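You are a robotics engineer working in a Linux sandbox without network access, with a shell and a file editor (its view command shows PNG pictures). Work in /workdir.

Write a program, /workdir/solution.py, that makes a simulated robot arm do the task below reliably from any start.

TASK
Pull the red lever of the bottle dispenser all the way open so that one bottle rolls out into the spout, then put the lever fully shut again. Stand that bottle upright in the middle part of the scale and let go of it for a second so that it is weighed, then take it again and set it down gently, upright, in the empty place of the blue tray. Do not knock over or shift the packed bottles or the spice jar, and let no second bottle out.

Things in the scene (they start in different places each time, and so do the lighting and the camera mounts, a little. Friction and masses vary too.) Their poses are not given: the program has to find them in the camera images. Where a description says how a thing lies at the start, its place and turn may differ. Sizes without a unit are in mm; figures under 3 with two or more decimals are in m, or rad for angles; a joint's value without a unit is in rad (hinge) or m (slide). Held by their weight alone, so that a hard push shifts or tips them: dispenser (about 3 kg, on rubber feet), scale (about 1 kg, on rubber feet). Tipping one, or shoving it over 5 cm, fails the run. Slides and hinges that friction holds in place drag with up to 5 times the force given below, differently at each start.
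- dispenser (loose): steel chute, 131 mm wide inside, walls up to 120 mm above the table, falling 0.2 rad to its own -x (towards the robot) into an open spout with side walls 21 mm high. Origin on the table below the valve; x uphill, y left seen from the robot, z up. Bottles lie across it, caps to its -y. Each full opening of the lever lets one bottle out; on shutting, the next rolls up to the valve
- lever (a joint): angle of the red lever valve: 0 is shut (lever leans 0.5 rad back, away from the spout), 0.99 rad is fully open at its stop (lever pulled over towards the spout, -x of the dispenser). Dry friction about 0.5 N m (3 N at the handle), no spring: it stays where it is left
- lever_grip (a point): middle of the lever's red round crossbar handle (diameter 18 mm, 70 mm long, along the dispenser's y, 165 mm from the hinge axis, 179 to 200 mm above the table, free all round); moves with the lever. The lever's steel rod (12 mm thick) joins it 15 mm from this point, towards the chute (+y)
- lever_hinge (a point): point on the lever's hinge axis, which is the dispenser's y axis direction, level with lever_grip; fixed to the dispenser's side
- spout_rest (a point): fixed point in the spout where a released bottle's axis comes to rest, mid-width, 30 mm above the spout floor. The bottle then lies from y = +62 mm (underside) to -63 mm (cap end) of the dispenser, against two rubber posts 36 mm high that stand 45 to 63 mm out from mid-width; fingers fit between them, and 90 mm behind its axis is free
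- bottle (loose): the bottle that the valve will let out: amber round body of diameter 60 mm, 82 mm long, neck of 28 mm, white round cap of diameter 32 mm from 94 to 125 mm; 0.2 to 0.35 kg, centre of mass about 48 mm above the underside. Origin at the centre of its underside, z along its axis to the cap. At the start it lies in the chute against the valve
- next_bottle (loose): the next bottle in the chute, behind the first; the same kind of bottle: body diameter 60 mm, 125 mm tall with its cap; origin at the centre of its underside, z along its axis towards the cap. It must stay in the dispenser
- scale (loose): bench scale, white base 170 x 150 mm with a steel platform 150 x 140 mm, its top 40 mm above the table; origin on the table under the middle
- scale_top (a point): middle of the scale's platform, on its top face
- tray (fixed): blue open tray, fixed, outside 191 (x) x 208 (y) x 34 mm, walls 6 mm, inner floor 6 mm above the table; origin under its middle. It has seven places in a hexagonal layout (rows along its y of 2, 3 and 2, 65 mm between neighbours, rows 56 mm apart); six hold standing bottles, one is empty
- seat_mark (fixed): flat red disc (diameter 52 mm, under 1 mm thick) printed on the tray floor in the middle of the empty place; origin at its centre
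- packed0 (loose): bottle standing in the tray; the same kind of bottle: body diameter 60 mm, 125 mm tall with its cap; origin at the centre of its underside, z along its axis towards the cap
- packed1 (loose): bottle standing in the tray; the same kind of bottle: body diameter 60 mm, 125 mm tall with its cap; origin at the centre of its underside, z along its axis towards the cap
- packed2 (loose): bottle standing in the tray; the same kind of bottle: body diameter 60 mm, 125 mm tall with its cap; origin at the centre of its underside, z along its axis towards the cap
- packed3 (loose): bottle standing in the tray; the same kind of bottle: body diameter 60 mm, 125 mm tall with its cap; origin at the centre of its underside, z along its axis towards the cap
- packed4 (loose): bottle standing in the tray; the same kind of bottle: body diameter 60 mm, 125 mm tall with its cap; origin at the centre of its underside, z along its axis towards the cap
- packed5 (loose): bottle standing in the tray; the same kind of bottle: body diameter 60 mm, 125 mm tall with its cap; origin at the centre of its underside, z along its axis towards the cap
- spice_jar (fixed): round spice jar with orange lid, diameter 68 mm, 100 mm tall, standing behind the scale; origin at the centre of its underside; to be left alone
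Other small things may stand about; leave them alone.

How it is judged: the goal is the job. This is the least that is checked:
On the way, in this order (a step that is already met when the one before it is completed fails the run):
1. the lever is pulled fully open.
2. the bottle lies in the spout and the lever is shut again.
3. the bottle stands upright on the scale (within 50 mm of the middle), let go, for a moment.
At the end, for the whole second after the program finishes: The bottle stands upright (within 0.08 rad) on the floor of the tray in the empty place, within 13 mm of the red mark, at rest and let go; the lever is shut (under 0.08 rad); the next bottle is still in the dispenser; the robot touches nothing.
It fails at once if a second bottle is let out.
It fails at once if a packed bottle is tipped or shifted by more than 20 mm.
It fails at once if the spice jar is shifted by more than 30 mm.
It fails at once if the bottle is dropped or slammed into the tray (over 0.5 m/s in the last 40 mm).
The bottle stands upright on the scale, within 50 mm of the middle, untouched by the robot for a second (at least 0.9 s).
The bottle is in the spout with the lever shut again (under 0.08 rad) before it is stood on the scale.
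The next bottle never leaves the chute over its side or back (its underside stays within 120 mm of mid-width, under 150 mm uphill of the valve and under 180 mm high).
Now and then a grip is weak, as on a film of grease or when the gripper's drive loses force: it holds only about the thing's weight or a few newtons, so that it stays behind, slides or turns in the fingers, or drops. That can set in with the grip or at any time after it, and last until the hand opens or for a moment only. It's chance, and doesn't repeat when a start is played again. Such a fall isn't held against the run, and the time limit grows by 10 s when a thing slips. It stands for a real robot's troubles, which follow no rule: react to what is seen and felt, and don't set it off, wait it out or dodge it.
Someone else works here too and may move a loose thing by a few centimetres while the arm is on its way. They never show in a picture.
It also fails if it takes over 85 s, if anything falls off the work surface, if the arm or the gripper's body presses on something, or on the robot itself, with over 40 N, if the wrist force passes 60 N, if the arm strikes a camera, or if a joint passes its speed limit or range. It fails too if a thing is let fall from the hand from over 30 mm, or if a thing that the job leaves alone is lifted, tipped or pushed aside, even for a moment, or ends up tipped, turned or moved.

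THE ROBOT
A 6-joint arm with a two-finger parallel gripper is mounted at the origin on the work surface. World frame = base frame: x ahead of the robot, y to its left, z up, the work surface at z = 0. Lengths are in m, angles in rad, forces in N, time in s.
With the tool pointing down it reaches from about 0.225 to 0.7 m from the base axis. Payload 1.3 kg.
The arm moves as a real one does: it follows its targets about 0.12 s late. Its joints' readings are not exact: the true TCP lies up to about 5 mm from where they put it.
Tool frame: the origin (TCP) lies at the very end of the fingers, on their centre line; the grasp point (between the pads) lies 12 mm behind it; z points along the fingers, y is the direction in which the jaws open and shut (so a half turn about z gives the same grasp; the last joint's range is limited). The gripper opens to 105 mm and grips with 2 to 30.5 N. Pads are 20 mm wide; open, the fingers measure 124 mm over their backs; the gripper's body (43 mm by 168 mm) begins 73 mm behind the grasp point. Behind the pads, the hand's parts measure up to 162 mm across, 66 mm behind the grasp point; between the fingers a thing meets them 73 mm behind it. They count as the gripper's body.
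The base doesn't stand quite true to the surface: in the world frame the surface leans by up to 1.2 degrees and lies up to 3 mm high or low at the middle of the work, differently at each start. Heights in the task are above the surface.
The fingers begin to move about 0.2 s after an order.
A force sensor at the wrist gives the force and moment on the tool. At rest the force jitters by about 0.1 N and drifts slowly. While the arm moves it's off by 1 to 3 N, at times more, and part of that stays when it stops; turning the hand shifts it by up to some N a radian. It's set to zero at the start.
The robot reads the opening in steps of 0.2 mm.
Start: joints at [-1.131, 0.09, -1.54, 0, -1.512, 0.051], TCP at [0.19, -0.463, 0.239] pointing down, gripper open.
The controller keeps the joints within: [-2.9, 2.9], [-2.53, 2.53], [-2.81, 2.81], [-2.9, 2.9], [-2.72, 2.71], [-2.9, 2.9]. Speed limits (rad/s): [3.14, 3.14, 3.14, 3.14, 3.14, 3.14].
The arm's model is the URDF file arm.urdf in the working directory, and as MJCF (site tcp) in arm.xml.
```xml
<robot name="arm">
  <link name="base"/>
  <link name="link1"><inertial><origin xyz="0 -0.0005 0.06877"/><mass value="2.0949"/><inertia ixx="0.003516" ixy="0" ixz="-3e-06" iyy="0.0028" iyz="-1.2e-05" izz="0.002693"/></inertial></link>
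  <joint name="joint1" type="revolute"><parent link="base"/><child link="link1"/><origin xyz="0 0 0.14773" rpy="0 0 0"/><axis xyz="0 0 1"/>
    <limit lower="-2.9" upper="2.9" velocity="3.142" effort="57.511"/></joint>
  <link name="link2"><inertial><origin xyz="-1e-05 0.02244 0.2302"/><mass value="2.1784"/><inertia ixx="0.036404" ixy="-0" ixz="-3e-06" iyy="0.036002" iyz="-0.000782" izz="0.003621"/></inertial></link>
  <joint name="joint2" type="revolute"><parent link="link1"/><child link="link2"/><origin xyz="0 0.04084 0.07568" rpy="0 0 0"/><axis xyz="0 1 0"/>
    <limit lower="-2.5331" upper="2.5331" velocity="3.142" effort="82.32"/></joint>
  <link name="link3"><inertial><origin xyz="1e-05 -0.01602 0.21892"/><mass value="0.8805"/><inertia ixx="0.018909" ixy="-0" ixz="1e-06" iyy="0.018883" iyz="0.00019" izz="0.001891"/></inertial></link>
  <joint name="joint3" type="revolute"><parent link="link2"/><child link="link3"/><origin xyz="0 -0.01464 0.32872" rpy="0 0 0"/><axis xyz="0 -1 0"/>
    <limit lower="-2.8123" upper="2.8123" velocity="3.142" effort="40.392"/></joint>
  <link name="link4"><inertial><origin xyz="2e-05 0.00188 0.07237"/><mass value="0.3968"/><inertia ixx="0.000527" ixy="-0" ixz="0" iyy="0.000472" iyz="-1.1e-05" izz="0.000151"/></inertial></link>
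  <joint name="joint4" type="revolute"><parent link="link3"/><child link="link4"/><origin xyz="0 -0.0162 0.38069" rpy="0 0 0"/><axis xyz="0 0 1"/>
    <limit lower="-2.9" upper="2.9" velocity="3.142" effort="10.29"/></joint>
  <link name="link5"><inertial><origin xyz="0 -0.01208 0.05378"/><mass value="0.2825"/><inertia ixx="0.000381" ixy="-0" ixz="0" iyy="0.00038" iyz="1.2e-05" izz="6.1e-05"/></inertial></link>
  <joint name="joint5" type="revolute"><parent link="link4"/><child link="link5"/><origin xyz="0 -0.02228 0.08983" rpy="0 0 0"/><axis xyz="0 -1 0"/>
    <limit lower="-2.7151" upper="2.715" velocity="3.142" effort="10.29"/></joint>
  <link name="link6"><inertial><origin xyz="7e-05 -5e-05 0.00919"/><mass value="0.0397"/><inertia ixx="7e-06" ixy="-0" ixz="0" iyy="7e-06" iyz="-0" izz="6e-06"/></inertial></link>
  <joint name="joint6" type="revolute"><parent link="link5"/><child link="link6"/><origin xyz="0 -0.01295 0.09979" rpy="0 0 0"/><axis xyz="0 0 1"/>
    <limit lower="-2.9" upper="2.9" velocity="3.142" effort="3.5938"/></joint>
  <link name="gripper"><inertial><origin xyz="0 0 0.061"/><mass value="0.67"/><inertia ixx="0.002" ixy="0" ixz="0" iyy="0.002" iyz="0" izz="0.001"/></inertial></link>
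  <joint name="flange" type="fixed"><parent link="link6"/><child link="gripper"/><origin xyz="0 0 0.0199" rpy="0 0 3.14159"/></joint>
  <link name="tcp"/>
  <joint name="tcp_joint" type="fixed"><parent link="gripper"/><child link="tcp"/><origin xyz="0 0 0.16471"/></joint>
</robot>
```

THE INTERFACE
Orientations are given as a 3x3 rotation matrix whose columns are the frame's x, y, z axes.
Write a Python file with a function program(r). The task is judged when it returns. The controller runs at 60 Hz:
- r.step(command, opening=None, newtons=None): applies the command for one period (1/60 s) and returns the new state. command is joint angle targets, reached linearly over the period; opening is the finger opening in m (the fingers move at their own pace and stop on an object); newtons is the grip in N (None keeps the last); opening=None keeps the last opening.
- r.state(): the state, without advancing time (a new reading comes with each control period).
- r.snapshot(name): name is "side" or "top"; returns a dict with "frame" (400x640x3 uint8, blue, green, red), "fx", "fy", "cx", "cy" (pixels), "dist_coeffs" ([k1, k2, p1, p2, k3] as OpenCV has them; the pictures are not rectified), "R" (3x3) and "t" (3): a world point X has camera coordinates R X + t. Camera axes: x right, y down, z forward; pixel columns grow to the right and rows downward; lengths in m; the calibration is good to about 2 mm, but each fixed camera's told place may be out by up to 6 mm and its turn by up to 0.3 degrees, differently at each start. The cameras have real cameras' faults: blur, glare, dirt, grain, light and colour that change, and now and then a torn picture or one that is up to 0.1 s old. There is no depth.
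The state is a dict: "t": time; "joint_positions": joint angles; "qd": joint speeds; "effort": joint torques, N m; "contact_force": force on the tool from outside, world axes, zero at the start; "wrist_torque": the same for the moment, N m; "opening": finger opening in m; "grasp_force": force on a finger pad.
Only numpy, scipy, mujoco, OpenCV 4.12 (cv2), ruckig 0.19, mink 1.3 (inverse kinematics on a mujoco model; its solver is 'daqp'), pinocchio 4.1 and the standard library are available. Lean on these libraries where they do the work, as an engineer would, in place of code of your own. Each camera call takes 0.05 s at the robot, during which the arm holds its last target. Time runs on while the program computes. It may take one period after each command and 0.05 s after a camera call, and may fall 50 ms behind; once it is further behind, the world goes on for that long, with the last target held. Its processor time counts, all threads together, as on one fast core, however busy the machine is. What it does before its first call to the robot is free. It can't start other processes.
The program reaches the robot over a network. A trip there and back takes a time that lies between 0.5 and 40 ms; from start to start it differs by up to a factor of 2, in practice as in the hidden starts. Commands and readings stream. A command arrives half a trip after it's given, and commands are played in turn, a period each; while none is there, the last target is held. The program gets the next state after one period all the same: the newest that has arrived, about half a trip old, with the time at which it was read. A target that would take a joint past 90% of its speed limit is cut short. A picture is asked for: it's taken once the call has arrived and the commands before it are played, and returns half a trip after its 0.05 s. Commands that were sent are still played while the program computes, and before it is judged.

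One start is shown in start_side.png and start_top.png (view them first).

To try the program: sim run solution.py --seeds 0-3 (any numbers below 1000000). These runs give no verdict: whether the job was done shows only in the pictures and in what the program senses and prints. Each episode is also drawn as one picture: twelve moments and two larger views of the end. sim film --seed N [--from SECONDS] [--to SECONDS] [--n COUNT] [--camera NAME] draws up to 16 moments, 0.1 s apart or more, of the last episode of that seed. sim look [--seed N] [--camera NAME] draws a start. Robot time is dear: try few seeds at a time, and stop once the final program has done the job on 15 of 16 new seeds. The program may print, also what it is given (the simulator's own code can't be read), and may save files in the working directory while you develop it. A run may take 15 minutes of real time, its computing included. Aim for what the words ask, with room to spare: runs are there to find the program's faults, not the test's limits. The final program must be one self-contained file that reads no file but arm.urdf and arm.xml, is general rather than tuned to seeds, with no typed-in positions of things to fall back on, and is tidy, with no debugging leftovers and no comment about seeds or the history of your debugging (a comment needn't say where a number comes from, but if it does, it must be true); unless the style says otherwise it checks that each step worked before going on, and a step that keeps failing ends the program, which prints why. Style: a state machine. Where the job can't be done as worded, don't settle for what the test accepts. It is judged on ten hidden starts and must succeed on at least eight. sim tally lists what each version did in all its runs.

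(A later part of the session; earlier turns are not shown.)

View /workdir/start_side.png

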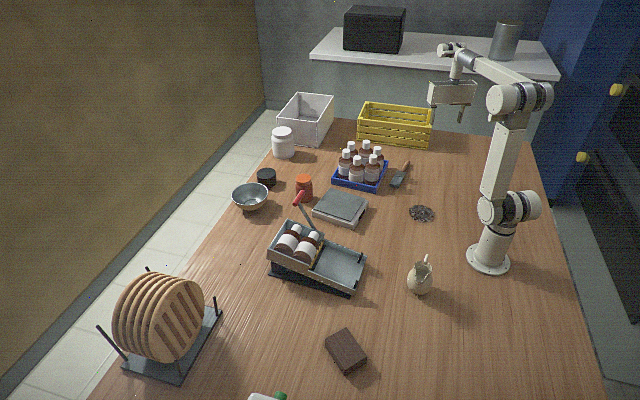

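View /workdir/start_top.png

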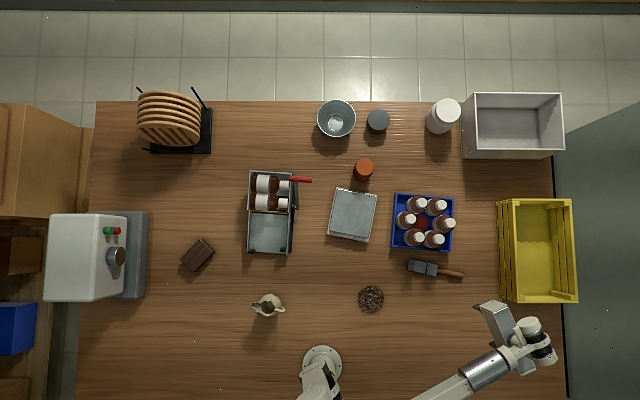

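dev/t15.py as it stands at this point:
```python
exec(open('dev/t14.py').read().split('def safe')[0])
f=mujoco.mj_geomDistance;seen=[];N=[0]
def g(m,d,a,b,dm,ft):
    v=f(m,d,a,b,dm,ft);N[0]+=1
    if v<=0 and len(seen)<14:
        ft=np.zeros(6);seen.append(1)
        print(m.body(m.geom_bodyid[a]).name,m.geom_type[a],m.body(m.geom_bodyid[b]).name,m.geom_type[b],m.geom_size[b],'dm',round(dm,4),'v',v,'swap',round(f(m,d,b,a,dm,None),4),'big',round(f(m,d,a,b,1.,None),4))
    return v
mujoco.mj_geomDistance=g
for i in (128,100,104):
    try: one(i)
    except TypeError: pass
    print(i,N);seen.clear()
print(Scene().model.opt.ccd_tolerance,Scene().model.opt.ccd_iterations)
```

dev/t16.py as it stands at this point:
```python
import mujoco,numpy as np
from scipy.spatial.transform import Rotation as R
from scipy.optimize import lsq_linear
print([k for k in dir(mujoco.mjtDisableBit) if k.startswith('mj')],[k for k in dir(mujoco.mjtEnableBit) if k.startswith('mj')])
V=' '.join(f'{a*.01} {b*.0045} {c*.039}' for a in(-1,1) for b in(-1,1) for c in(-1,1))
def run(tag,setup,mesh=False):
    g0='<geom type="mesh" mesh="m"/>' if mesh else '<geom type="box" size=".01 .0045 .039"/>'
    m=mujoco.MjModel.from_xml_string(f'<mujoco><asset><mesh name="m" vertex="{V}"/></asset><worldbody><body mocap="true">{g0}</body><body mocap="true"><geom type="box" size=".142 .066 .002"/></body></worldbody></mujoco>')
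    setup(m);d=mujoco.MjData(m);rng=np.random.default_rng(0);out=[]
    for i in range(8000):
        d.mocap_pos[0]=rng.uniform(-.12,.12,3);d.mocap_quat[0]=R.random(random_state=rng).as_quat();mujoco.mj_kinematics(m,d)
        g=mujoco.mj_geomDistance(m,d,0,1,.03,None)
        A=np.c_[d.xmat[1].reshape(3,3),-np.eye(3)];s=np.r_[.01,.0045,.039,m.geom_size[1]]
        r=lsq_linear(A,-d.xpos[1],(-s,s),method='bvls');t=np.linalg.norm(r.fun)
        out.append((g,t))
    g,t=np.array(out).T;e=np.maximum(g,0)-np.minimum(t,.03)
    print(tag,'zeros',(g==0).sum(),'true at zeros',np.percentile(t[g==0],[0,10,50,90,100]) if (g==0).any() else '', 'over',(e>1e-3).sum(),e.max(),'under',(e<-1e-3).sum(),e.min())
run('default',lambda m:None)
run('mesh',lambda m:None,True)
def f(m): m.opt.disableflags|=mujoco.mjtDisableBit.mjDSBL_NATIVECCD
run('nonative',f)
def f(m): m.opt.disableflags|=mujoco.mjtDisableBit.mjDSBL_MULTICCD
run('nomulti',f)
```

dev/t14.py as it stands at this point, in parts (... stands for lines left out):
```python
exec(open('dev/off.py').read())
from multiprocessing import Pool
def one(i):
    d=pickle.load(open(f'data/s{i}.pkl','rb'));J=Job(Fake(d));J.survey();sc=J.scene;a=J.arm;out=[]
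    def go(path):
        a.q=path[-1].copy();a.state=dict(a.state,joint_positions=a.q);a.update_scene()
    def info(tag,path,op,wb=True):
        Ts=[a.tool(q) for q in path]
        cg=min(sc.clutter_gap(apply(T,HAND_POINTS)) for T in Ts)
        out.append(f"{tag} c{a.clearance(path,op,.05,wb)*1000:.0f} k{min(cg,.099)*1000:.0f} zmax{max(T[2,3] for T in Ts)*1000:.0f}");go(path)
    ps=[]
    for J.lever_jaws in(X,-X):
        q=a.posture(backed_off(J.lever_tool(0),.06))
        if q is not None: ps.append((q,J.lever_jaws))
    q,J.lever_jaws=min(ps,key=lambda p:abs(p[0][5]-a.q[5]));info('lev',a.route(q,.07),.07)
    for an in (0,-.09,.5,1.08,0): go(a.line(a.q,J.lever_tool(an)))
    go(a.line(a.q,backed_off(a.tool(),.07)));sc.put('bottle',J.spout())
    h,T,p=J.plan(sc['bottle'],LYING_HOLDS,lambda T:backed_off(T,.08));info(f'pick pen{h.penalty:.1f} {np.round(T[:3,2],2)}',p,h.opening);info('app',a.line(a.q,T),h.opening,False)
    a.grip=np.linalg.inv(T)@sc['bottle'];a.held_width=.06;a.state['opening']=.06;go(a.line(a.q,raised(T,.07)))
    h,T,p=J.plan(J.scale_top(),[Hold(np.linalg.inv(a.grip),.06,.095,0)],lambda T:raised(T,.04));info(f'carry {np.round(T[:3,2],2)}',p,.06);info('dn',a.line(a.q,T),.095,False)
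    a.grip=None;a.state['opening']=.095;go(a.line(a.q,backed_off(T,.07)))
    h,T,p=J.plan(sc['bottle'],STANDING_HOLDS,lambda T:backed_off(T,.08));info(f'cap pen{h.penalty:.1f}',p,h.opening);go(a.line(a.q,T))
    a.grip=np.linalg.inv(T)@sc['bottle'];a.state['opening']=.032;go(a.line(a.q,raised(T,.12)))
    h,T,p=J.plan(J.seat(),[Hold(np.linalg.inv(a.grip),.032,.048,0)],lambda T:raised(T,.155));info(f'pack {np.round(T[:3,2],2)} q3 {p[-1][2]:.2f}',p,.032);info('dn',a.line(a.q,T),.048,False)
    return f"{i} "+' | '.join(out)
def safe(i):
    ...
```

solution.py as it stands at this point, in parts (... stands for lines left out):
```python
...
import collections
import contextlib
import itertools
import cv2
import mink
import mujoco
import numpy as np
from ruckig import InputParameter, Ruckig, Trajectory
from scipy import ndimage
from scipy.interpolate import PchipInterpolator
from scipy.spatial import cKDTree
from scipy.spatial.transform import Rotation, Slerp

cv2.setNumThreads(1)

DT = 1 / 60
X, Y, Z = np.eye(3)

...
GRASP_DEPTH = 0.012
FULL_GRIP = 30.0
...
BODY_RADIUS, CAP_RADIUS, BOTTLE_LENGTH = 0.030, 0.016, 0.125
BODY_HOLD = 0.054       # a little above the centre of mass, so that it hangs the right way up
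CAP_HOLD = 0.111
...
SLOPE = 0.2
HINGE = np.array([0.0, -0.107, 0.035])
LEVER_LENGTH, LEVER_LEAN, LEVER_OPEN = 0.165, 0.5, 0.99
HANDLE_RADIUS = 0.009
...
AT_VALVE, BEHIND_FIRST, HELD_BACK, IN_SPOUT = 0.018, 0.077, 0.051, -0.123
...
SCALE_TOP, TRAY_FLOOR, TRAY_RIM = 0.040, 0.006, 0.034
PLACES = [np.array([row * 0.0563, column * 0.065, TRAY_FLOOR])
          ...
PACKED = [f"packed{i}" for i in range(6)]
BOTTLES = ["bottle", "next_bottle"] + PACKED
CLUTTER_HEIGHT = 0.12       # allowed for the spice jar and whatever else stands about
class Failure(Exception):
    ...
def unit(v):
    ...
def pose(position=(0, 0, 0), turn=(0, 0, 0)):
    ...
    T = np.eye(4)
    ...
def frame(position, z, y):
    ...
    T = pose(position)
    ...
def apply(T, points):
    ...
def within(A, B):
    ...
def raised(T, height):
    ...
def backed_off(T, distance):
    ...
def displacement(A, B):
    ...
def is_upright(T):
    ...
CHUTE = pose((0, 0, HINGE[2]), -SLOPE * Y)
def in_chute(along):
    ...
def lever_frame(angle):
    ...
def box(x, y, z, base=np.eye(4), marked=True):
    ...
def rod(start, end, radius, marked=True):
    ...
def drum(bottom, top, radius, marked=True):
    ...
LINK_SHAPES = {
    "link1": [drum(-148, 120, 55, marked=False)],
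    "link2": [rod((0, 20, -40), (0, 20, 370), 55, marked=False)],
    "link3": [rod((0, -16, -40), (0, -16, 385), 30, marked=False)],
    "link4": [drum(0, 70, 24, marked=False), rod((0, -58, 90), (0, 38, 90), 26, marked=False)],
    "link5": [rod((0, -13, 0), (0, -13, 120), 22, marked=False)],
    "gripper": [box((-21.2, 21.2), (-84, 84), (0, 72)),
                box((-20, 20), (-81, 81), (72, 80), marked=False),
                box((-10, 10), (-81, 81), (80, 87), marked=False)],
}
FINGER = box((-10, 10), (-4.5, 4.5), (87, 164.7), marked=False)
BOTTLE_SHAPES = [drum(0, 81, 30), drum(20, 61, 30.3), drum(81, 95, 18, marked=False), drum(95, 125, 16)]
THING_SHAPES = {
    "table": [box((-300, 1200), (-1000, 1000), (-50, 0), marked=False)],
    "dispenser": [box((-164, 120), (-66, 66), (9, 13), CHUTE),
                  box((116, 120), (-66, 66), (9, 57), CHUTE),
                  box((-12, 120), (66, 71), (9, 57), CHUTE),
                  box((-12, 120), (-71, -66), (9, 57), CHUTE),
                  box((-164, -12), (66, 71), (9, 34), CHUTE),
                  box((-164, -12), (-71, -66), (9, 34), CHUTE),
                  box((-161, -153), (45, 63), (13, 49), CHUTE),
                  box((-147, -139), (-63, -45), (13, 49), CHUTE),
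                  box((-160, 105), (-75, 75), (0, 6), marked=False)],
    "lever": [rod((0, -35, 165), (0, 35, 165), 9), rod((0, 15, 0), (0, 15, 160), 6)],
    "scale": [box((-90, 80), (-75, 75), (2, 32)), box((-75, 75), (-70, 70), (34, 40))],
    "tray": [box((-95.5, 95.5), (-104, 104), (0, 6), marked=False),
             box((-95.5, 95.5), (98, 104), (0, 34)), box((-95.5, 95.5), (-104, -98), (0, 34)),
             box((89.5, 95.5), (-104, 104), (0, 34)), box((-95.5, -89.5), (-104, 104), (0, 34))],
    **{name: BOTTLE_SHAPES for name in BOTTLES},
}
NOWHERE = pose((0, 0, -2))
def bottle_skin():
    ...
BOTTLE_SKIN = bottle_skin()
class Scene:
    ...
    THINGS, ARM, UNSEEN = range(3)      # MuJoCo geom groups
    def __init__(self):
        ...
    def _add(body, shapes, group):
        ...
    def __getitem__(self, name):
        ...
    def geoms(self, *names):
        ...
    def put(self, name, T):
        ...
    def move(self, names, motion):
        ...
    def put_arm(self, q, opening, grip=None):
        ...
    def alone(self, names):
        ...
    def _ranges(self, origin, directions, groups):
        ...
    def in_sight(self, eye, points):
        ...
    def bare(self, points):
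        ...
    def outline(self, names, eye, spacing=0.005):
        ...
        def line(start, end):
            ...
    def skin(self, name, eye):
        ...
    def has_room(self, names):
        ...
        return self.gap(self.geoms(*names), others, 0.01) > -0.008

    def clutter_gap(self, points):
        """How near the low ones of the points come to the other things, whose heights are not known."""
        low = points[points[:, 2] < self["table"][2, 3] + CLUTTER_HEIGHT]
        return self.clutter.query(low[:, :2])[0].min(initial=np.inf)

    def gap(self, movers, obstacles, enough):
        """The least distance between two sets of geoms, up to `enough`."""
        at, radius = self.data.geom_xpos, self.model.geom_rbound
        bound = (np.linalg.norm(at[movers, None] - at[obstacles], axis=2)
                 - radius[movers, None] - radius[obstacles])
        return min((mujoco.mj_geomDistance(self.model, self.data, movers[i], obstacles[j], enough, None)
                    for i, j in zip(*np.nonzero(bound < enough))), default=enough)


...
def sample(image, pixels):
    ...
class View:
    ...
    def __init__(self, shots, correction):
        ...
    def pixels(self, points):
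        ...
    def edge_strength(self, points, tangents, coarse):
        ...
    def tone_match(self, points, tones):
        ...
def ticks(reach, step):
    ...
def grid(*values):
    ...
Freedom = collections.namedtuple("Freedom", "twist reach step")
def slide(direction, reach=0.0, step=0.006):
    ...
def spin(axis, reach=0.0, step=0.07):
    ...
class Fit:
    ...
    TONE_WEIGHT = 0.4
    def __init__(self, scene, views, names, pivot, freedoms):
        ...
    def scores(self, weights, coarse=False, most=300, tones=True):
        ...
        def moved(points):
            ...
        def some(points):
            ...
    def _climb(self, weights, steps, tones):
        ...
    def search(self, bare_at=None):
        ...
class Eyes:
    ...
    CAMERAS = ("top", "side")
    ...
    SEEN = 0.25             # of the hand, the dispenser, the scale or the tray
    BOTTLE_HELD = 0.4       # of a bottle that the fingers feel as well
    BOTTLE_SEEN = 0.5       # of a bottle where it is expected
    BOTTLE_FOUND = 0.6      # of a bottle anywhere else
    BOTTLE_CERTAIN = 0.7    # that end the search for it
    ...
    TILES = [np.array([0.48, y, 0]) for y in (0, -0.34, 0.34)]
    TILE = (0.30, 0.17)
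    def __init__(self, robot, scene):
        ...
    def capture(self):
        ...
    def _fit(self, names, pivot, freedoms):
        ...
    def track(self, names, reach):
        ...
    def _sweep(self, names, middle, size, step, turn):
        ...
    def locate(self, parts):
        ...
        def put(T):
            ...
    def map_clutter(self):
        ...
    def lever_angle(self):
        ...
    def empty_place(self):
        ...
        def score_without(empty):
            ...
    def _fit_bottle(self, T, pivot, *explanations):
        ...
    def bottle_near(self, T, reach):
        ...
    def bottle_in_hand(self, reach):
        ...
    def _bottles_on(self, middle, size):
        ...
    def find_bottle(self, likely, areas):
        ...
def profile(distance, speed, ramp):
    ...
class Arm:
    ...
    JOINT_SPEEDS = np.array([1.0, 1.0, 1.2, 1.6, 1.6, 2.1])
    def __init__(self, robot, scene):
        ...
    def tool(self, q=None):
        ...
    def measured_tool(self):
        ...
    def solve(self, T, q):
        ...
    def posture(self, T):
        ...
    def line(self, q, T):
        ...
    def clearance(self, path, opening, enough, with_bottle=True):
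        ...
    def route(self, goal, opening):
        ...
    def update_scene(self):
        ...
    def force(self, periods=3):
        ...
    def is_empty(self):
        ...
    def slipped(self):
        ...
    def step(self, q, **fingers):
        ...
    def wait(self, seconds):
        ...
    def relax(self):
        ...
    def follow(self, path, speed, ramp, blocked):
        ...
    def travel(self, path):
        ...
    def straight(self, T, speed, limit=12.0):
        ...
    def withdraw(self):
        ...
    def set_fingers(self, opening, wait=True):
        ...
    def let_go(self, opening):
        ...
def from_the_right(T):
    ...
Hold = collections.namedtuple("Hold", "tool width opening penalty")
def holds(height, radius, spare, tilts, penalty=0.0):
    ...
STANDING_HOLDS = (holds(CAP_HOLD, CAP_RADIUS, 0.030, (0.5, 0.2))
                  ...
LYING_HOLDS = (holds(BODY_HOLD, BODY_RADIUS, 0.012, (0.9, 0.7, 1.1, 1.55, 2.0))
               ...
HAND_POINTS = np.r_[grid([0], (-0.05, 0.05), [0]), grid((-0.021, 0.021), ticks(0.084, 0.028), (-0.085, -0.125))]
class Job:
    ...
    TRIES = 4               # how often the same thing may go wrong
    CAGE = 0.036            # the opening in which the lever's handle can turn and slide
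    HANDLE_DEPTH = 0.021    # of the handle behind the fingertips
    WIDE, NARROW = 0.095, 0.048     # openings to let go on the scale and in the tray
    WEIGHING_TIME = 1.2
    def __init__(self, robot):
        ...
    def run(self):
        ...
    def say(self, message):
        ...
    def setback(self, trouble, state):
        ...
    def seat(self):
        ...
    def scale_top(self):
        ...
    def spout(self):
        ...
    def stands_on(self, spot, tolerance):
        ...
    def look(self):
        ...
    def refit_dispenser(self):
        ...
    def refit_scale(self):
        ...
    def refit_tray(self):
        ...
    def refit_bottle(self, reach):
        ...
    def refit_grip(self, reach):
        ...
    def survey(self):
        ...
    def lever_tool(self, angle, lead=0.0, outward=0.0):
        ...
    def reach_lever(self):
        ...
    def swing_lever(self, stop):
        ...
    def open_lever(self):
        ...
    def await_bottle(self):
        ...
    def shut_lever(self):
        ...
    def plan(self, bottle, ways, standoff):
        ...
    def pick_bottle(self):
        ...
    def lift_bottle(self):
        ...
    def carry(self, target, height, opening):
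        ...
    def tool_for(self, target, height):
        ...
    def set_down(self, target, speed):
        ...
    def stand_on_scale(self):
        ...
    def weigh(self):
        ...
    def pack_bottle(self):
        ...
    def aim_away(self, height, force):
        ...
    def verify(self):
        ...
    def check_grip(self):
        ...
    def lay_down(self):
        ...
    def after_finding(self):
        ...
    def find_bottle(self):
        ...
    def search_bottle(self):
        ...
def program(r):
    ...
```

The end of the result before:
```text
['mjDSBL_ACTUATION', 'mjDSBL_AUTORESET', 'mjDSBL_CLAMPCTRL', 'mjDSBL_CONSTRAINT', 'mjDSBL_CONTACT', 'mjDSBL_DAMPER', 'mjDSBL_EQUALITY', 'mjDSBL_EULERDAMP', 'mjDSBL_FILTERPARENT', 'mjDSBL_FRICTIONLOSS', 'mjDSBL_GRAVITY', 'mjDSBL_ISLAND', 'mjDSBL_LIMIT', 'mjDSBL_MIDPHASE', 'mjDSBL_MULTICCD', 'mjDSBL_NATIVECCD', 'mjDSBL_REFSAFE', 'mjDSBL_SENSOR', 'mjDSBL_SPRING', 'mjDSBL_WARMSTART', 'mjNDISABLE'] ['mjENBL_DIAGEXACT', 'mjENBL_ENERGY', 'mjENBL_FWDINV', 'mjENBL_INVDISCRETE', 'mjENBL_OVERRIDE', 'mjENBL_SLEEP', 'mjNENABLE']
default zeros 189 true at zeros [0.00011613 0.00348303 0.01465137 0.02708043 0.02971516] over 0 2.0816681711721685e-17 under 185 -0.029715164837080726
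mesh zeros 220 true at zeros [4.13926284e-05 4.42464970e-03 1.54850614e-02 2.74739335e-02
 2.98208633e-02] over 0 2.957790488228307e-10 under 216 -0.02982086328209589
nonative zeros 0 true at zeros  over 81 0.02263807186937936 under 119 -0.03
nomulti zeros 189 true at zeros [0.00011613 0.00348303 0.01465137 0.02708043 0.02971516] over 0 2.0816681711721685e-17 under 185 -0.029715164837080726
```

```bash
cd /workdir && cat > /tmp/e.py <<'E'
exec(open('dev/ed.py').read())
rep("from scipy.spatial import cKDTree\n","from scipy.optimize import lsq_linear\nfrom scipy.spatial import cKDTree\n")
rep('''    def gap(self, movers''','''    def _distance(self, a, b, enough):
        distance = mujoco.mj_geomDistance(self.model, self.data, a, b, enough, None)
        if distance == 0:       # MuJoCo also answers this for some boxes that are well apart
            axes = np.hstack(self.data.geom_xmat[[a, b]].reshape(2, 3, 3))
            half = self.model.geom_aabb[[a, b], 3:].ravel()
            offset = self.data.geom_xpos[a] - self.data.geom_xpos[b]
            distance = np.linalg.norm(lsq_linear(axes, offset, (-half, half), "bvls").fun)
        return min(distance, enough)

    def gap(self, movers''')
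rep('''        return min((mujoco.mj_geomDistance(self.model, self.data, movers[i], obstacles[j], enough, None)
''','''        return min((self._distance(movers[i], obstacles[j], enough)
''')
save()
E
python3 /tmp/e.py; time OMP_NUM_THREADS=1 OPENBLAS_NUM_THREADS=1 python3 dev/t14.py
```

```text
100 lev c39 k99 zmax237 | pick pen0.0 [ 0.03  0.64 -0.77] c40 k98 zmax232 | app c14 k61 zmax101 | carry [ 0.38  0.69 -0.62] c30 k99 zmax125 | dn c24 k99 zmax125 | cap pen0.0 c35 k99 zmax209 | pack [ 0.34  0.33 -0.88] q3 -1.09 c31 k99 zmax264 | dn c14 k99 zmax261
101 lev c39 k99 zmax237 | pick pen0.0 [ 0.18  0.62 -0.77] c40 k99 zmax229 | app c14 k75 zmax99 | carry [ 0.45  0.64 -0.62] c29 k3 zmax123 | dn c39 k70 zmax123 | cap pen0.0 c35 k99 zmax207 | pack [ 0.41  0.25 -0.88] q3 -0.77 c33 k99 zmax271 | dn c12 k96 zmax260
102 lev c39 k99 zmax237 | pick pen0.0 [-0.01  0.62 -0.78] c38 k88 zmax235 | app c8 k43 zmax109 | carry [ 0.25  0.74 -0.62] c40 k99 zmax156 | dn c39 k86 zmax125 | cap pen0.0 c35 k99 zmax209 | pack [ 0.34  0.34 -0.88] q3 -1.14 c31 k99 zmax261 | dn c12 k99 zmax258
103 lev c39 k99 zmax237 | pick pen0.0 [-0.03  0.62 -0.78] c37 k58 zmax222 | app c8 k26 zmax96 | carry [ 0.41  0.67 -0.62] c30 k70 zmax117 | dn c39 k99 zmax117 | cap pen0.0 c35 k99 zmax201 | pack [ 0.35  0.32 -0.88] q3 -1.70 c35 k99 zmax251 | dn c11 k99 zmax251
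104 lev c39 k99 zmax237 | pick pen0.0 [ 0.16  0.62 -0.77] c40 k76 zmax227 | app c14 k37 zmax96 | carry [ 0.3   0.72 -0.62] c40 k93 zmax155 | dn c39 k99 zmax120 | cap pen0.0 c35 k99 zmax204 | pack [ 0.37  0.31 -0.88] q3 -1.28 c31 k99 zmax256 | dn c12 k99 zmax252
105 lev c39 k99 zmax238 | pick pen0.0 [ 0.15  0.62 -0.77] c40 k99 zmax233 | app c14 k86 zmax102 | carry [ 0.39  0.68 -0.62] c28 k3 zmax125 | dn c39 k75 zmax125 | cap pen0.0 c35 k99 zmax209 | pack [ 0.41  0.26 -0.88] q3 -1.11 c31 k99 zmax263 | dn c11 k99 zmax261
106 lev c39 k99 zmax237 | pick pen0.0 [ 0.04  0.64 -0.77] c40 k99 zmax234 | app c14 k99 zmax102 | carry [ 0.35  0.7  -0.62] c28 k99 zmax122 | dn c39 k99 zmax122 | cap pen0.0 c35 k99 zmax206 | pack [ 0.39  0.28 -0.88] q3 -1.06 c32 k99 zmax267 | dn c11 k99 zmax256
107 lev c39 k99 zmax237 | pick pen0.0 [ 0.13  0.63 -0.77] c40 k99 zmax226 | app c14 k99 zmax95 | carry [ 0.44  0.65 -0.62] c27 k99 zmax153 | dn c39 k99 zmax117 | cap pen0.0 c35 k99 zmax201 | pack [ 0.38  0.29 -0.88] q3 -1.56 c32 k99 zmax255 | dn c12 k99 zmax255
108 lev c39 k99 zmax237 | pick pen0.0 [ 0.19  0.61 -0.77] c40 k99 zmax242 | app c14 k99 zmax110 | carry [ 0.3   0.72 -0.62] c40 k99 zmax164 | dn c39 k99 zmax131 | cap pen0.0 c35 k99 zmax215 | pack [ 0.31  0.37 -0.88] q3 -1.26 c36 k99 zmax267 | dn c11 k99 zmax264
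109 lev c39 k99 zmax237 | pick pen0.0 [ 0.11  0.63 -0.77] c40 k99 zmax230 | app c14 k99 zmax99 | carry [ 0.3   0.73 -0.62] c24 k99 zmax125 | dn c28 k99 zmax125 | cap pen0.0 c35 k99 zmax209 | pack [ 0.25  0.41 -0.88] q3 -0.72 c33 k99 zmax271 | dn c14 k53 zmax264
110 lev c39 k99 zmax237 | pick pen0.0 [ 0.18  0.61 -0.77] c40 k98 zmax229 | app c14 k43 zmax101 | carry [ 0.26  0.74 -0.62] c40 k99 zmax149 | dn c39 k99 zmax125 | cap pen0.0 c35 k99 zmax209 | pack [ 0.43  0.21 -0.88] q3 -1.59 c30 k99 zmax259 | dn c13 k48 zmax256
111 lev c39 k99 zmax239 | pick pen0.0 [ 0.08  0.64 -0.77] c40 k99 zmax236 | app c14 k99 zmax105 | carry [ 0.45  0.64 -0.62] c29 k99 zmax130 | dn c39 k99 zmax130 | cap pen0.0 c35 k99 zmax214 | pack [ 0.41  0.25 -0.88] q3 -0.98 c32 k99 zmax274 | dn c14 k46 zmax266
112 lev c39 k99 zmax237 | pick pen0.0 [ 0.22  0.6  -0.77] c40 k99 zmax230 | app c14 k83 zmax99 | carry [ 0.29  0.73 -0.62] c31 k99 zmax159 | dn c39 k80 zmax125 | cap pen0.0 c35 k99 zmax209 | pack [ 0.37  0.3  -0.88] q3 -1.22 c30 k99 zmax260 | dn c11 k99 zmax260
113 lev c39 k99 zmax237 | pick pen0.0 [ 0.14  0.62 -0.77] c40 k84 zmax239 | app c14 k41 zmax111 | carry [ 0.23  0.75 -0.62] c32 k99 zmax160 | dn c39 k32 zmax126 | cap pen0.0 c35 k99 zmax210 | pack [ 0.39  0.28 -0.88] q3 -1.23 c31 k99 zmax262 | dn c12 k61 zmax258
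114 lev c39 k99 zmax237 | pick pen0.0 [ 0.11  0.63 -0.77] c40 k99 zmax225 | app c14 k82 zmax96 | carry [ 0.15  0.77 -0.62] c40 k99 zmax153 | dn c39 k99 zmax118 | cap pen0.0 c35 k99 zmax202 | pack [ 0.4   0.27 -0.88] q3 -1.05 c29 k99 zmax256 | dn c12 k99 zmax256
115 lev c39 k99 zmax237 | pick pen0.0 [ 0.13  0.61 -0.78] c37 k95 zmax230 | app c8 k50 zmax105 | carry [ 0.25  0.74 -0.62] c40 k34 zmax144 | dn c39 k82 zmax127 | cap pen0.0 c35 k99 zmax211 | pack [ 0.3   0.37 -0.88] q3 -1.03 c34 k99 zmax279 | dn c12 k99 zmax259
116 lev c39 k99 zmax237 | pick pen0.0 [ 0.13  0.63 -0.77] c40 k99 zmax240 | app c14 k69 zmax109 | carry [ 0.36  0.69 -0.62] c27 k95 zmax132 | dn c39 k82 zmax132 | cap pen0.0 c35 k99 zmax216 | pack [ 0.37  0.3  -0.88] q3 -1.30 c33 k99 zmax266 | dn c14 k99 zmax264
117 lev c39 k99 zmax237 | pick pen0.0 [ 0.04  0.62 -0.78] c37 k81 zmax240 | app c8 k39 zmax114 | carry [ 0.1   0.78 -0.62] c25 k91 zmax154 | dn c39 k99 zmax130 | cap pen0.0 c35 k99 zmax214 | pack [ 0.33  0.34 -0.88] q3 -0.92 c33 k99 zmax284 | dn c14 k87 zmax256
118 lev c39 k99 zmax237 | pick pen0.0 [ 0.13  0.63 -0.77] c40 k99 zmax241 | app c14 k72 zmax110 | carry [ 0.27  0.74 -0.62] c40 k2 zmax158 | dn c39 k80 zmax129 | cap pen0.0 c35 k99 zmax213 | pack [ 0.39  0.28 -0.88] q3 -1.17 c32 k99 zmax267 | dn c13 k59 zmax259
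119 lev c39 k99 zmax237 | pick pen0.0 [-0.02  0.62 -0.78] c38 k91 zmax235 | app c8 k44 zmax108 | carry [ 0.34  0.71 -0.62] c27 k99 zmax125 | dn c39 k99 zmax125 | cap pen0.0 c35 k99 zmax209 | pack [ 0.37  0.3  -0.88] q3 -1.58 c36 k99 zmax261 | dn c12 k99 zmax259
120 lev c39 k99 zmax237 | pick pen0.0 [ 0.11  0.63 -0.77] c40 k99 zmax224 | app c14 k65 zmax95 | carry [ 0.24  0.75 -0.62] c40 k99 zmax146 | dn c39 k99 zmax118 | cap pen0.0 c35 k99 zmax203 | pack [ 0.3   0.37 -0.88] q3 -1.33 c35 k99 zmax258 | dn c11 k82 zmax258
121 lev c39 k99 zmax239 | pick pen0.0 [ 0.12  0.63 -0.77] c40 k99 zmax235 | app c14 k99 zmax103 | carry [ 0.37  0.69 -0.62] c29 k86 zmax127 | dn c39 k81 zmax127 | cap pen0.0 c35 k99 zmax211 | pack [ 0.39  0.28 -0.88] q3 -0.95 c31 k99 zmax262 | dn c14 k99 zmax255
122 lev c39 k99 zmax237 | pick pen0.0 [ 0.07  0.64 -0.77] c40 k93 zmax231 | app c14 k54 zmax101 | carry [ 0.3   0.72 -0.62] c30 k2 zmax126 | dn c39 k78 zmax126 | cap pen0.0 c35 k99 zmax210 | pack [ 0.33  0.34 -0.88] q3 -0.85 c33 k99 zmax273 | dn c14 k99 zmax262
123 lev c39 k99 zmax237 | pick pen0.0 [ 0.09  0.62 -0.78] c38 k67 zmax240 | app c8 k32 zmax113 | carry [ 0.44  0.65 -0.62] c40 k95 zmax164 | dn c39 k95 zmax128 | cap pen0.0 c35 k99 zmax212 | pack [ 0.41  0.24 -0.88] q3 -1.25 c31 k99 zmax262 | dn c11 k99 zmax260
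124 lev c39 k99 zmax237 | pick pen0.0 [ 0.1   0.63 -0.77] c40 k99 zmax230 | app c14 k99 zmax99 | carry [ 0.39  0.68 -0.62] c29 k88 zmax120 | dn c39 k84 zmax120 | cap pen0.0 c35 k99 zmax204 | pack [ 0.33  0.34 -0.88] q3 -1.24 c36 k99 zmax255 | dn c14 k99 zmax253
125 lev c39 k99 zmax237 | pick pen0.0 [ 0.21  0.6  -0.77] c40 k97 zmax236 | app c14 k49 zmax106 | carry [ 0.34  0.71 -0.62] c40 k2 zmax150 | dn c39 k81 zmax124 | cap pen0.0 c35 k99 zmax208 | pack [ 0.44  0.2  -0.88] q3 -0.89 c33 k99 zmax277 | dn c12 k99 zmax257
126 lev c39 k99 zmax237 | pick pen0.0 [ 0.2   0.61 -0.77] c40 k99 zmax229 | app c14 k73 zmax100 | carry [ 0.35  0.7  -0.62] c28 k99 zmax151 | dn c39 k99 zmax124 | cap pen0.0 c35 k99 zmax208 | pack [ 0.34  0.34 -0.88] q3 -1.20 c36 k99 zmax265 | dn c11 k99 zmax265
127 lev c39 k99 zmax237 | pick pen0.0 [ 0.17  0.62 -0.77] c40 k95 zmax232 | app c14 k37 zmax102 | carry [ 0.16  0.77 -0.62] c40 k99 zmax142 | dn c39 k99 zmax120 | cap pen0.0 c35 k99 zmax204 | pack [ 0.39  0.27 -0.88] q3 -1.22 c31 k99 zmax263 | dn c11 k99 zmax256
128 st recent call last):
  File "/workdir/dev/t14.py", line 27, in safe
    try: return one(i)
                ~~~^^^
  File "/workdir/dev/t14.py", line 20, in one
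    h,T,p=J.plan(J.scale_top(),[Hold(np.linalg.inv(a.grip),.06,.095,0)],lambda T:raised(T,.04));info(f'carry {np.round(T[:3,2],2)}',p,.06);info('dn',a.line(a.q,T),.095,False)
    ^^^^^
TypeError: cannot unpack non-iterable NoneType object

129 lev c39 k99 zmax237 | pick pen0.0 [ 0.09  0.63 -0.77] c40 k98 zmax242 | app c14 k59 zmax110 | carry [ 0.33  0.71 -0.62] c25 k99 zmax130 | dn c39 k99 zmax129 | cap pen0.0 c35 k99 zmax213 | pack [ 0.39  0.29 -0.88] q3 -0.90 c32 k99 zmax268 | dn c11 k99 zmax260
130 lev c39 k99 zmax237 | pick pen0.0 [ 0.08  0.64 -0.77] c40 k99 zmax240 | app c14 k99 zmax107 | carry [ 0.3   0.72 -0.62] c40 k99 zmax184 | dn c39 k81 zmax127 | cap pen0.0 c35 k99 zmax211 | pack [ 0.43  0.2  -0.88] q3 -1.15 c30 k99 zmax261 | dn c12 k99 zmax258
131 lev c39 k99 zmax237 | pick pen0.0 [ 0.22  0.6  -0.77] c40 k99 zmax229 | app c14 k99 zmax99 | carry [ 0.13  0.77 -0.62] c26 k99 zmax356 | dn c39 k99 zmax120 | cap pen0.0 c35 k99 zmax204 | pack [ 0.27  0.39 -0.88] q3 -1.60 c36 k99 zmax258 | dn c14 k99 zmax258
132 lev c39 k99 zmax237 | pick pen0.0 [ 0.06  0.64 -0.77] c40 k85 zmax228 | app c14 k38 zmax98 | carry [ 0.09  0.78 -0.62] c40 k99 zmax152 | dn c39 k99 zmax120 | cap pen0.0 c35 k99 zmax204 | pack [ 0.31  0.37 -0.88] q3 -0.80 c31 k99 zmax267 | dn c14 k99 zmax259
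133 lev c39 k99 zmax237 | pick pen0.0 [ 0.12  0.63 -0.77] c40 k99 zmax230 | app c14 k55 zmax101 | carry [ 0.09  0.78 -0.62] c40 k99 zmax145 | dn c39 k99 zmax125 | cap pen0.0 c35 k99 zmax209 | pack [ 0.25  0.41 -0.88] q3 -1.30 c36 k99 zmax261 | dn c14 k99 zmax260
134 lev c39 k99 zmax237 | pick pen0.0 [ 0.17  0.62 -0.77] c40 k99 zmax236 | app c14 k63 zmax107 | carry [ 0.24  0.75 -0.62] c40 k99 zmax146 | dn c39 k99 zmax125 | cap pen0.0 c35 k99 zmax209 | pack [ 0.3   0.37 -0.88] q3 -1.14 c34 k99 zmax264 | dn c12 k99 zmax258
135 lev c39 k99 zmax237 | pick pen0.0 [ 0.18  0.61 -0.77] c40 k99 zmax228 | app c14 k56 zmax99 | carry [ 0.15  0.77 -0.62] c37 k99 zmax144 | dn c39 k99 zmax125 | cap pen0.0 c35 k99 zmax209 | pack [ 0.29  0.38 -0.88] q3 -1.44 c31 k99 zmax265 | dn c12 k99 zmax263
0 lev c39 k99 zmax237 | pick pen0.0 [ 0.07  0.64 -0.77] c40 k92 zmax240 | app c14 k54 zmax109 | carry [ 0.3   0.73 -0.62] c40 k99 zmax179 | dn c39 k95 zmax127 | cap pen0.0 c35 k99 zmax211 | pack [ 0.35  0.32 -0.88] q3 -0.88 c30 k99 zmax262 | dn c14 k99 zmax260
1 lev c39 k99 zmax238 | pick pen0.0 [ 0.17  0.62 -0.77] c40 k99 zmax231 | app c14 k99 zmax99 | carry [ 0.4   0.67 -0.62] c40 k99 zmax151 | dn c39 k99 zmax125 | cap pen0.0 c35 k99 zmax209 | pack [ 0.42  0.24 -0.88] q3 -0.96 c33 k99 zmax273 | dn c12 k99 zmax259
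2 lev c39 k99 zmax237 | pick pen0.0 [ 0.11  0.63 -0.77] c40 k99 zmax239 | app c14 k80 zmax107 | carry [ 0.36  0.7  -0.62] c40 k99 zmax163 | dn c39 k99 zmax128 | cap pen0.0 c35 k99 zmax212 | pack [ 0.36  0.32 -0.88] q3 -1.35 c31 k99 zmax262 | dn c14 k99 zmax256
3 st recent call last):
  File "/workdir/dev/t14.py", line 27, in safe
    try: return one(i)
                ~~~^^^
  File "/workdir/dev/t14.py", line 20, in one
    h,T,p=J.plan(J.scale_top(),[Hold(np.linalg.inv(a.grip),.06,.095,0)],lambda T:raised(T,.04));info(f'carry {np.round(T[:3,2],2)}',p,.06);info('dn',a.line(a.q,T),.095,False)
    ^^^^^
TypeError: cannot unpack non-iterable NoneType object

4 lev c39 k99 zmax237 | pick pen0.0 [ 0.01  0.62 -0.78] c37 k83 zmax230 | app c8 k38 zmax104 | carry [ 0.14  0.77 -0.62] c24 k99 zmax128 | dn c39 k99 zmax128 | cap pen0.0 c35 k99 zmax212 | pack [ 0.32  0.36 -0.88] q3 -0.83 c33 k99 zmax285 | dn c12 k99 zmax260
5 lev c39 k99 zmax237 | pick pen0.0 [ 0.23  0.6  -0.77] c40 k99 zmax235 | app c14 k64 zmax107 | carry [ 0.3   0.72 -0.62] c38 k99 zmax148 | dn c39 k99 zmax125 | cap pen0.0 c35 k99 zmax209 | pack [ 0.34  0.34 -0.88] q3 -1.16 c34 k99 zmax259 | dn c14 k99 zmax253
6 lev c39 k99 zmax237 | pick pen0.0 [ 0.03  0.64 -0.77] c40 k91 zmax239 | app c14 k52 zmax107 | carry [ 0.21  0.75 -0.62] c40 k99 zmax153 | dn c39 k99 zmax129 | cap pen0.0 c35 k99 zmax213 | pack [ 0.35  0.33 -0.88] q3 -0.94 c35 k99 zmax287 | dn c12 k99 zmax261
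7 lev c39 k99 zmax237 | pick pen0.0 [ 0.18  0.62 -0.77] c40 k99 zmax235 | app c14 k55 zmax106 | carry [ 0.19  0.76 -0.62] c40 k99 zmax152 | dn c39 k99 zmax125 | cap pen0.0 c35 k99 zmax209 | pack [ 0.28  0.39 -0.88] q3 -0.79 c32 k99 zmax265 | dn c11 k95 zmax258
8 lev c39 k99 zmax240 | pick pen0.0 [ 0.06  0.64 -0.77] c40 k99 zmax231 | app c14 k99 zmax99 | carry [ 0.41  0.67 -0.62] c26 k99 zmax125 | dn c32 k99 zmax125 | cap pen0.0 c35 k99 zmax209 | pack [ 0.39  0.28 -0.88] q3 -1.22 c33 k99 zmax271 | dn c11 k99 zmax260
9 lev c39 k99 zmax237 | pick pen0.0 [ 0.09  0.63 -0.77] c40 k99 zmax230 | app c14 k82 zmax99 | carry [ 0.22  0.75 -0.62] c40 k99 zmax147 | dn c39 k99 zmax126 | cap pen0.0 c35 k99 zmax210 | pack [ 0.29  0.39 -0.88] q3 -1.25 c36 k99 zmax272 | dn c12 k99 zmax258
10 lev c39 k99 zmax237 | pick pen0.0 [ 0.03  0.62 -0.78] c38 k66 zmax233 | app c8 k32 zmax106 | carry [ 0.28  0.73 -0.62] c40 k91 zmax159 | dn c39 k99 zmax125 | cap pen0.0 c35 k99 zmax209 | pack [ 0.39  0.28 -0.88] q3 -1.46 c30 k99 zmax260 | dn c11 k99 zmax258
11 lev c39 k99 zmax237 | pick pen0.0 [ 0.2   0.61 -0.77] c40 k99 zmax225 | app c14 k62 zmax97 | carry [ 0.22  0.75 -0.62] c40 k9 zmax137 | dn c27 k80 zmax120 | cap pen0.0 c35 k99 zmax204 | pack [ 0.28  0.39 -0.88] q3 -1.30 c31 k99 zmax259 | dn c14 k67 zmax256

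real	0m29.099s
user	1m46.162s
sys	0m2.863s
```

```bash
cd /workdir && cat > dev/t15.py <<'E'
exec(open('dev/t14.py').read().split('def safe')[0])
cl=Arm.clearance;rt=Arm.route;on=[0]
def clearance(s,path,op,en,with_bottle=True):
    v=cl(s,path,op,en,with_bottle)
    if on[0] and s.grip is not None:
        sc=s.scene;best=(1,)
        for k,q in enumerate(path):
            sc.put_arm(q,op,s.grip)
            for a in sc.geoms('link3','link4','link5','gripper','bottle'):
                for b in sc.geoms(*[n for n in THING_SHAPES if n!='bottle'],'link1','link2'):
                    na,nb=[sc.model.body(sc.model.geom_bodyid[g]).name for g in (a,b)]
                    if na=='link3' and nb=='link2':continue
                    best=min(best,(sc._distance(a,b,.05),k,na,nb))
        s.update_scene()
        print('   ',len(path),round(v,4),best)
    return v
def route(s,goal,op):
    if s.grip is not None: print('route',np.round(s.q,2),np.round(goal,2),np.round(s.tool()[:3,3],3),np.round(s.tool(goal)[:3,3],3))
    on[0]=1;p=rt(s,goal,op);on[0]=0;return p
Arm.clearance=clearance;Arm.route=route
for i in (128,3,131):
    print(i)
    try: one(i)
    except TypeError: pass
E
OMP_NUM_THREADS=1 python3 dev/t15.py | head -90
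cat > dev/t17.py <<'E'
exec(open('dev/off.py').read())
ims=[]
for i in (101,105,118,122,125,11):
    d=pickle.load(open(f'data/s{i}.pkl','rb'));J=Job(Fake(d));J.survey();sc=J.scene;v=J.eyes.views[0]
    im=d['top'][0]['frame'].copy()
    P=np.c_[sc.clutter.data,np.full(sc.clutter.n,.06)]
    for u,w in v.pixels(P): cv2.circle(im,(int(u),int(w)),1,(0,255,0),-1)
    cv2.putText(im,str(i),(5,20),0,.7,(255,255,255));ims.append(im)
cv2.imwrite('z1.png',tile(ims,2))
E
OMP_NUM_THREADS=1 python3 dev/t17.py
```

View /workdir/z1.png

```text
128
3
131
route [ 0.62 -0.38 -2.35  0.63 -0.67 -1.32] [-0.25  0.37 -1.66  0.93 -1.35  1.16] [0.318 0.333 0.108] [0.547 0.081 0.12 ]
    2 0.03 (0.03999999987993426, 1, 'bottle', 'scale')
    31 -0.0002 (-0.035541063354089374, 18, 'bottle', 'lever')
    31 -0.0087 (-0.029729447416932682, 18, 'bottle', 'lever')
    31 -0.0112 (-0.011180729262109756, 23, 'gripper', 'lever')
    31 -0.001 (-0.03403228127525778, 22, 'bottle', 'lever')
    31 -0.0032 (-0.003175010023170108, 22, 'bottle', 'lever')
    31 -0.0026 (-0.003480225628408688, 24, 'bottle', 'lever')
    31 0.0261 (0.026135870996328997, 27, 'bottle', 'lever')
route [-0.07  0.18 -1.45  0.5  -1.47  1.63] [-0.49  0.03 -1.6   0.5  -1.46  1.64] [0.547 0.077 0.254] [ 0.489 -0.131  0.258]
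    2 0.03 (0.03551056162911684, 1, 'bottle', 'packed3')
    31 0.03 (0.03551056162911684, 30, 'bottle', 'packed3')
```

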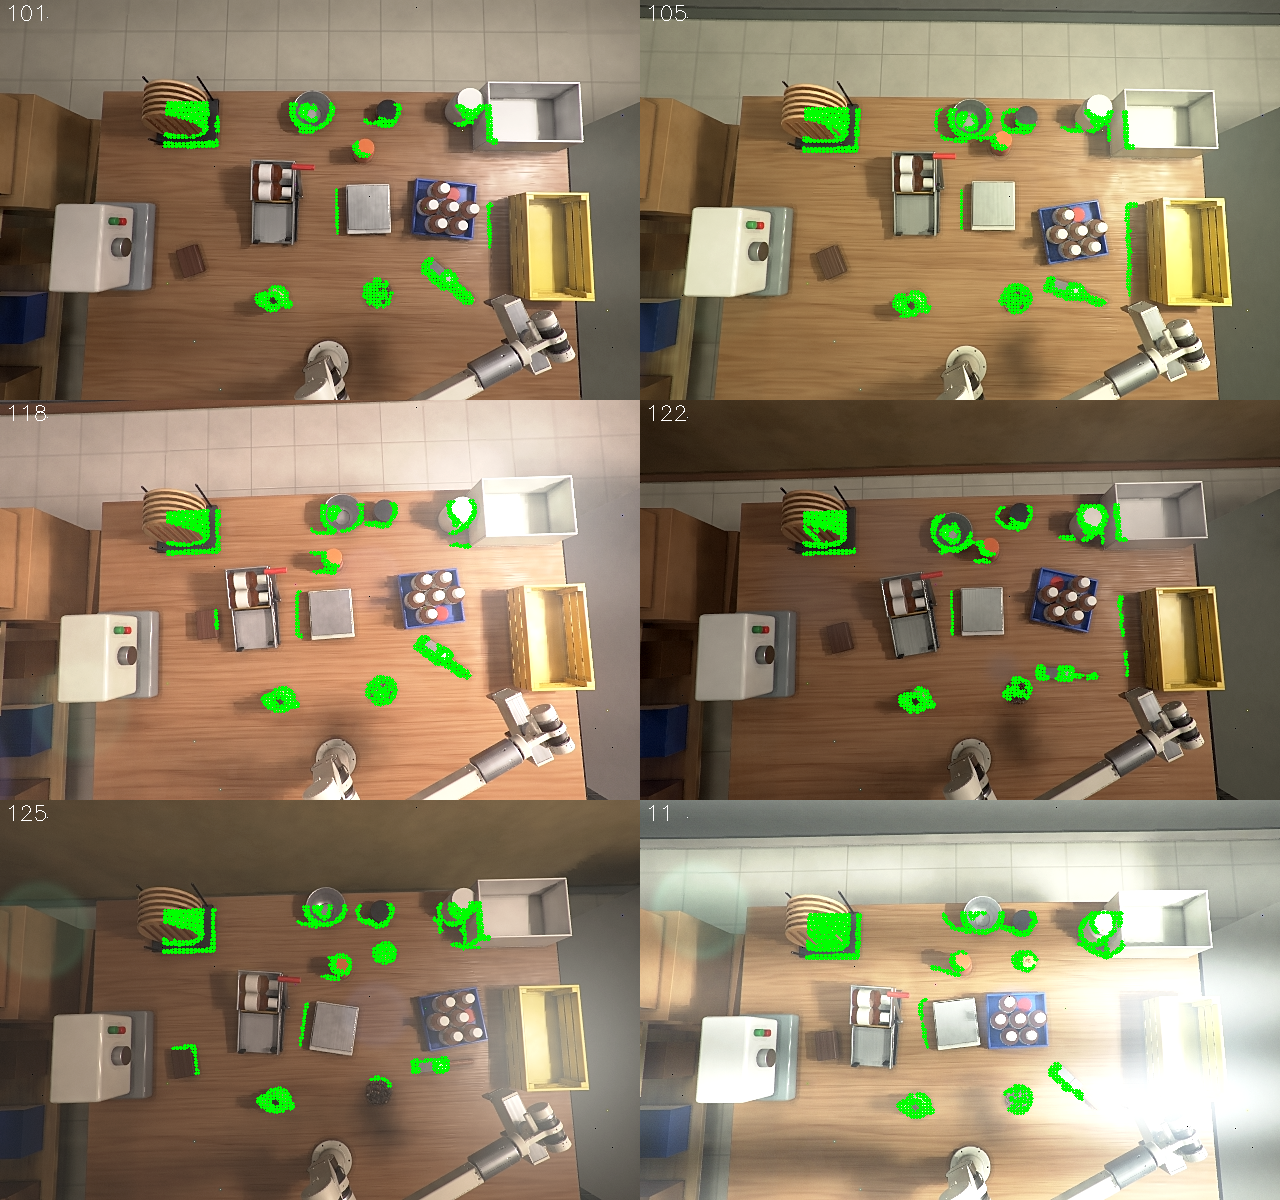

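```bash
cd /workdir && cat > dev/t15.py <<'E'
exec(open('dev/off.py').read())
ims=[]
for i in (128,3,131):
    d=pickle.load(open(f'data/s{i}.pkl','rb'));J=Job(Fake(d));J.survey();sc=J.scene;v=J.eyes.views[0]
    for n in ('table','dispenser','scale','tray'): print(i,n,fmt(sc[n]))
    for v,c in zip(J.eyes.views,('top','side')):
        ims.append(overlay(sc,v,d[c][0]['frame'],['dispenser','lever','scale','tray'],f=1,box_=(0,0,640,400)))
cv2.imwrite('z1.png',tile(ims,2))
E
OMP_NUM_THREADS=1 python3 dev/t15.py; cat dev/t6.py; grep "track scale" data/r3.txt
```

View /workdir/z1.png

```text
128 table [0.  0.  2.5] yaw 0.000 z [0. 0. 1.]
128 dispenser [499.5 205.    3.8] yaw -0.098 z [0. 0. 1.]
128 scale [562.9 -40.5   1.2] yaw -0.079 z [0. 0. 1.]
128 tray [ 482.6 -385.8   -0.6] yaw -0.278 z [0. 0. 1.]
3 table [-0.  -0.  -8.1] yaw 0.000 z [0. 0. 1.]
3 dispenser [472.5 304.8  -8.1] yaw -0.099 z [0. 0. 1.]
3 scale [516.4  37.1  -8.1] yaw 0.181 z [0. 0. 1.]
3 tray [ 427.5 -229.   -10. ] yaw -0.136 z [0. 0. 1.]
131 table [-0.  -0.  -5.9] yaw 0.000 z [0. 0. 1.]
131 dispenser [443.2 305.5  -5.6] yaw -0.098 z [0. 0. 1.]
131 scale [545.6  71.2  -6.2] yaw -0.169 z [0. 0. 1.]
131 tray [ 480.  -200.5   -3.8] yaw -0.081 z [0. 0. 1.]
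exec(open('dev/off.py').read())
from multiprocessing import Pool
def one(i):
    rec=[];f=Eyes._fit
    def g(self,names,p,fr):
        o=f(self,names,p,fr);rec.append(round(float(o[0]),2));return o
    Eyes._fit=g
    d=pickle.load(open(f'data/s{i}.pkl','rb'));J=Job(Fake(d));n=J.survey();sc=J.scene;Eyes._fit=f
    if J.place is None: J.place=np.zeros(3)
    txt=f"{i} {n.__name__} {rec} {J.place[:2]} "+' '.join(f"{np.round(sc[k][:3,3]*1000)} {np.arctan2(sc[k][1,0],sc[k][0,0]):.2f}" for k in('dispenser','tray','scale'))+f" r_seat {np.linalg.norm(J.seat()[:2,3]):.3f} {[None if c is None else round(np.linalg.norm(c)*1000) for c in J.eyes.corrections.values()]}"
    return txt,overlay(sc,J.eyes.views[0],d['top'][0]['frame'],['dispenser','scale','lever']+PACKED,f=2,box_=(180,130,500,300),gain=1)
cv2.circle_=cv2.circle
R=Pool(4).map(one,list(range(100,136))+list(range(12)))
for t,_ in R: print(t)
cv2.imwrite('z1.png',cv2.resize(tile([i for _,i in R],6),None,fx=.6,fy=.6,interpolation=cv2.INTER_AREA))
              track scale True [516.4  36.8  -7.1] 0.181 0.04s
              track scale True [503.2  55.5  -2.2] 0.181 0.09s
              track scale True [503.6  55.5  -1.9] 0.181 0.06s
              track scale True [502.9  55.1  -3.7] 0.181 0.10s
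```

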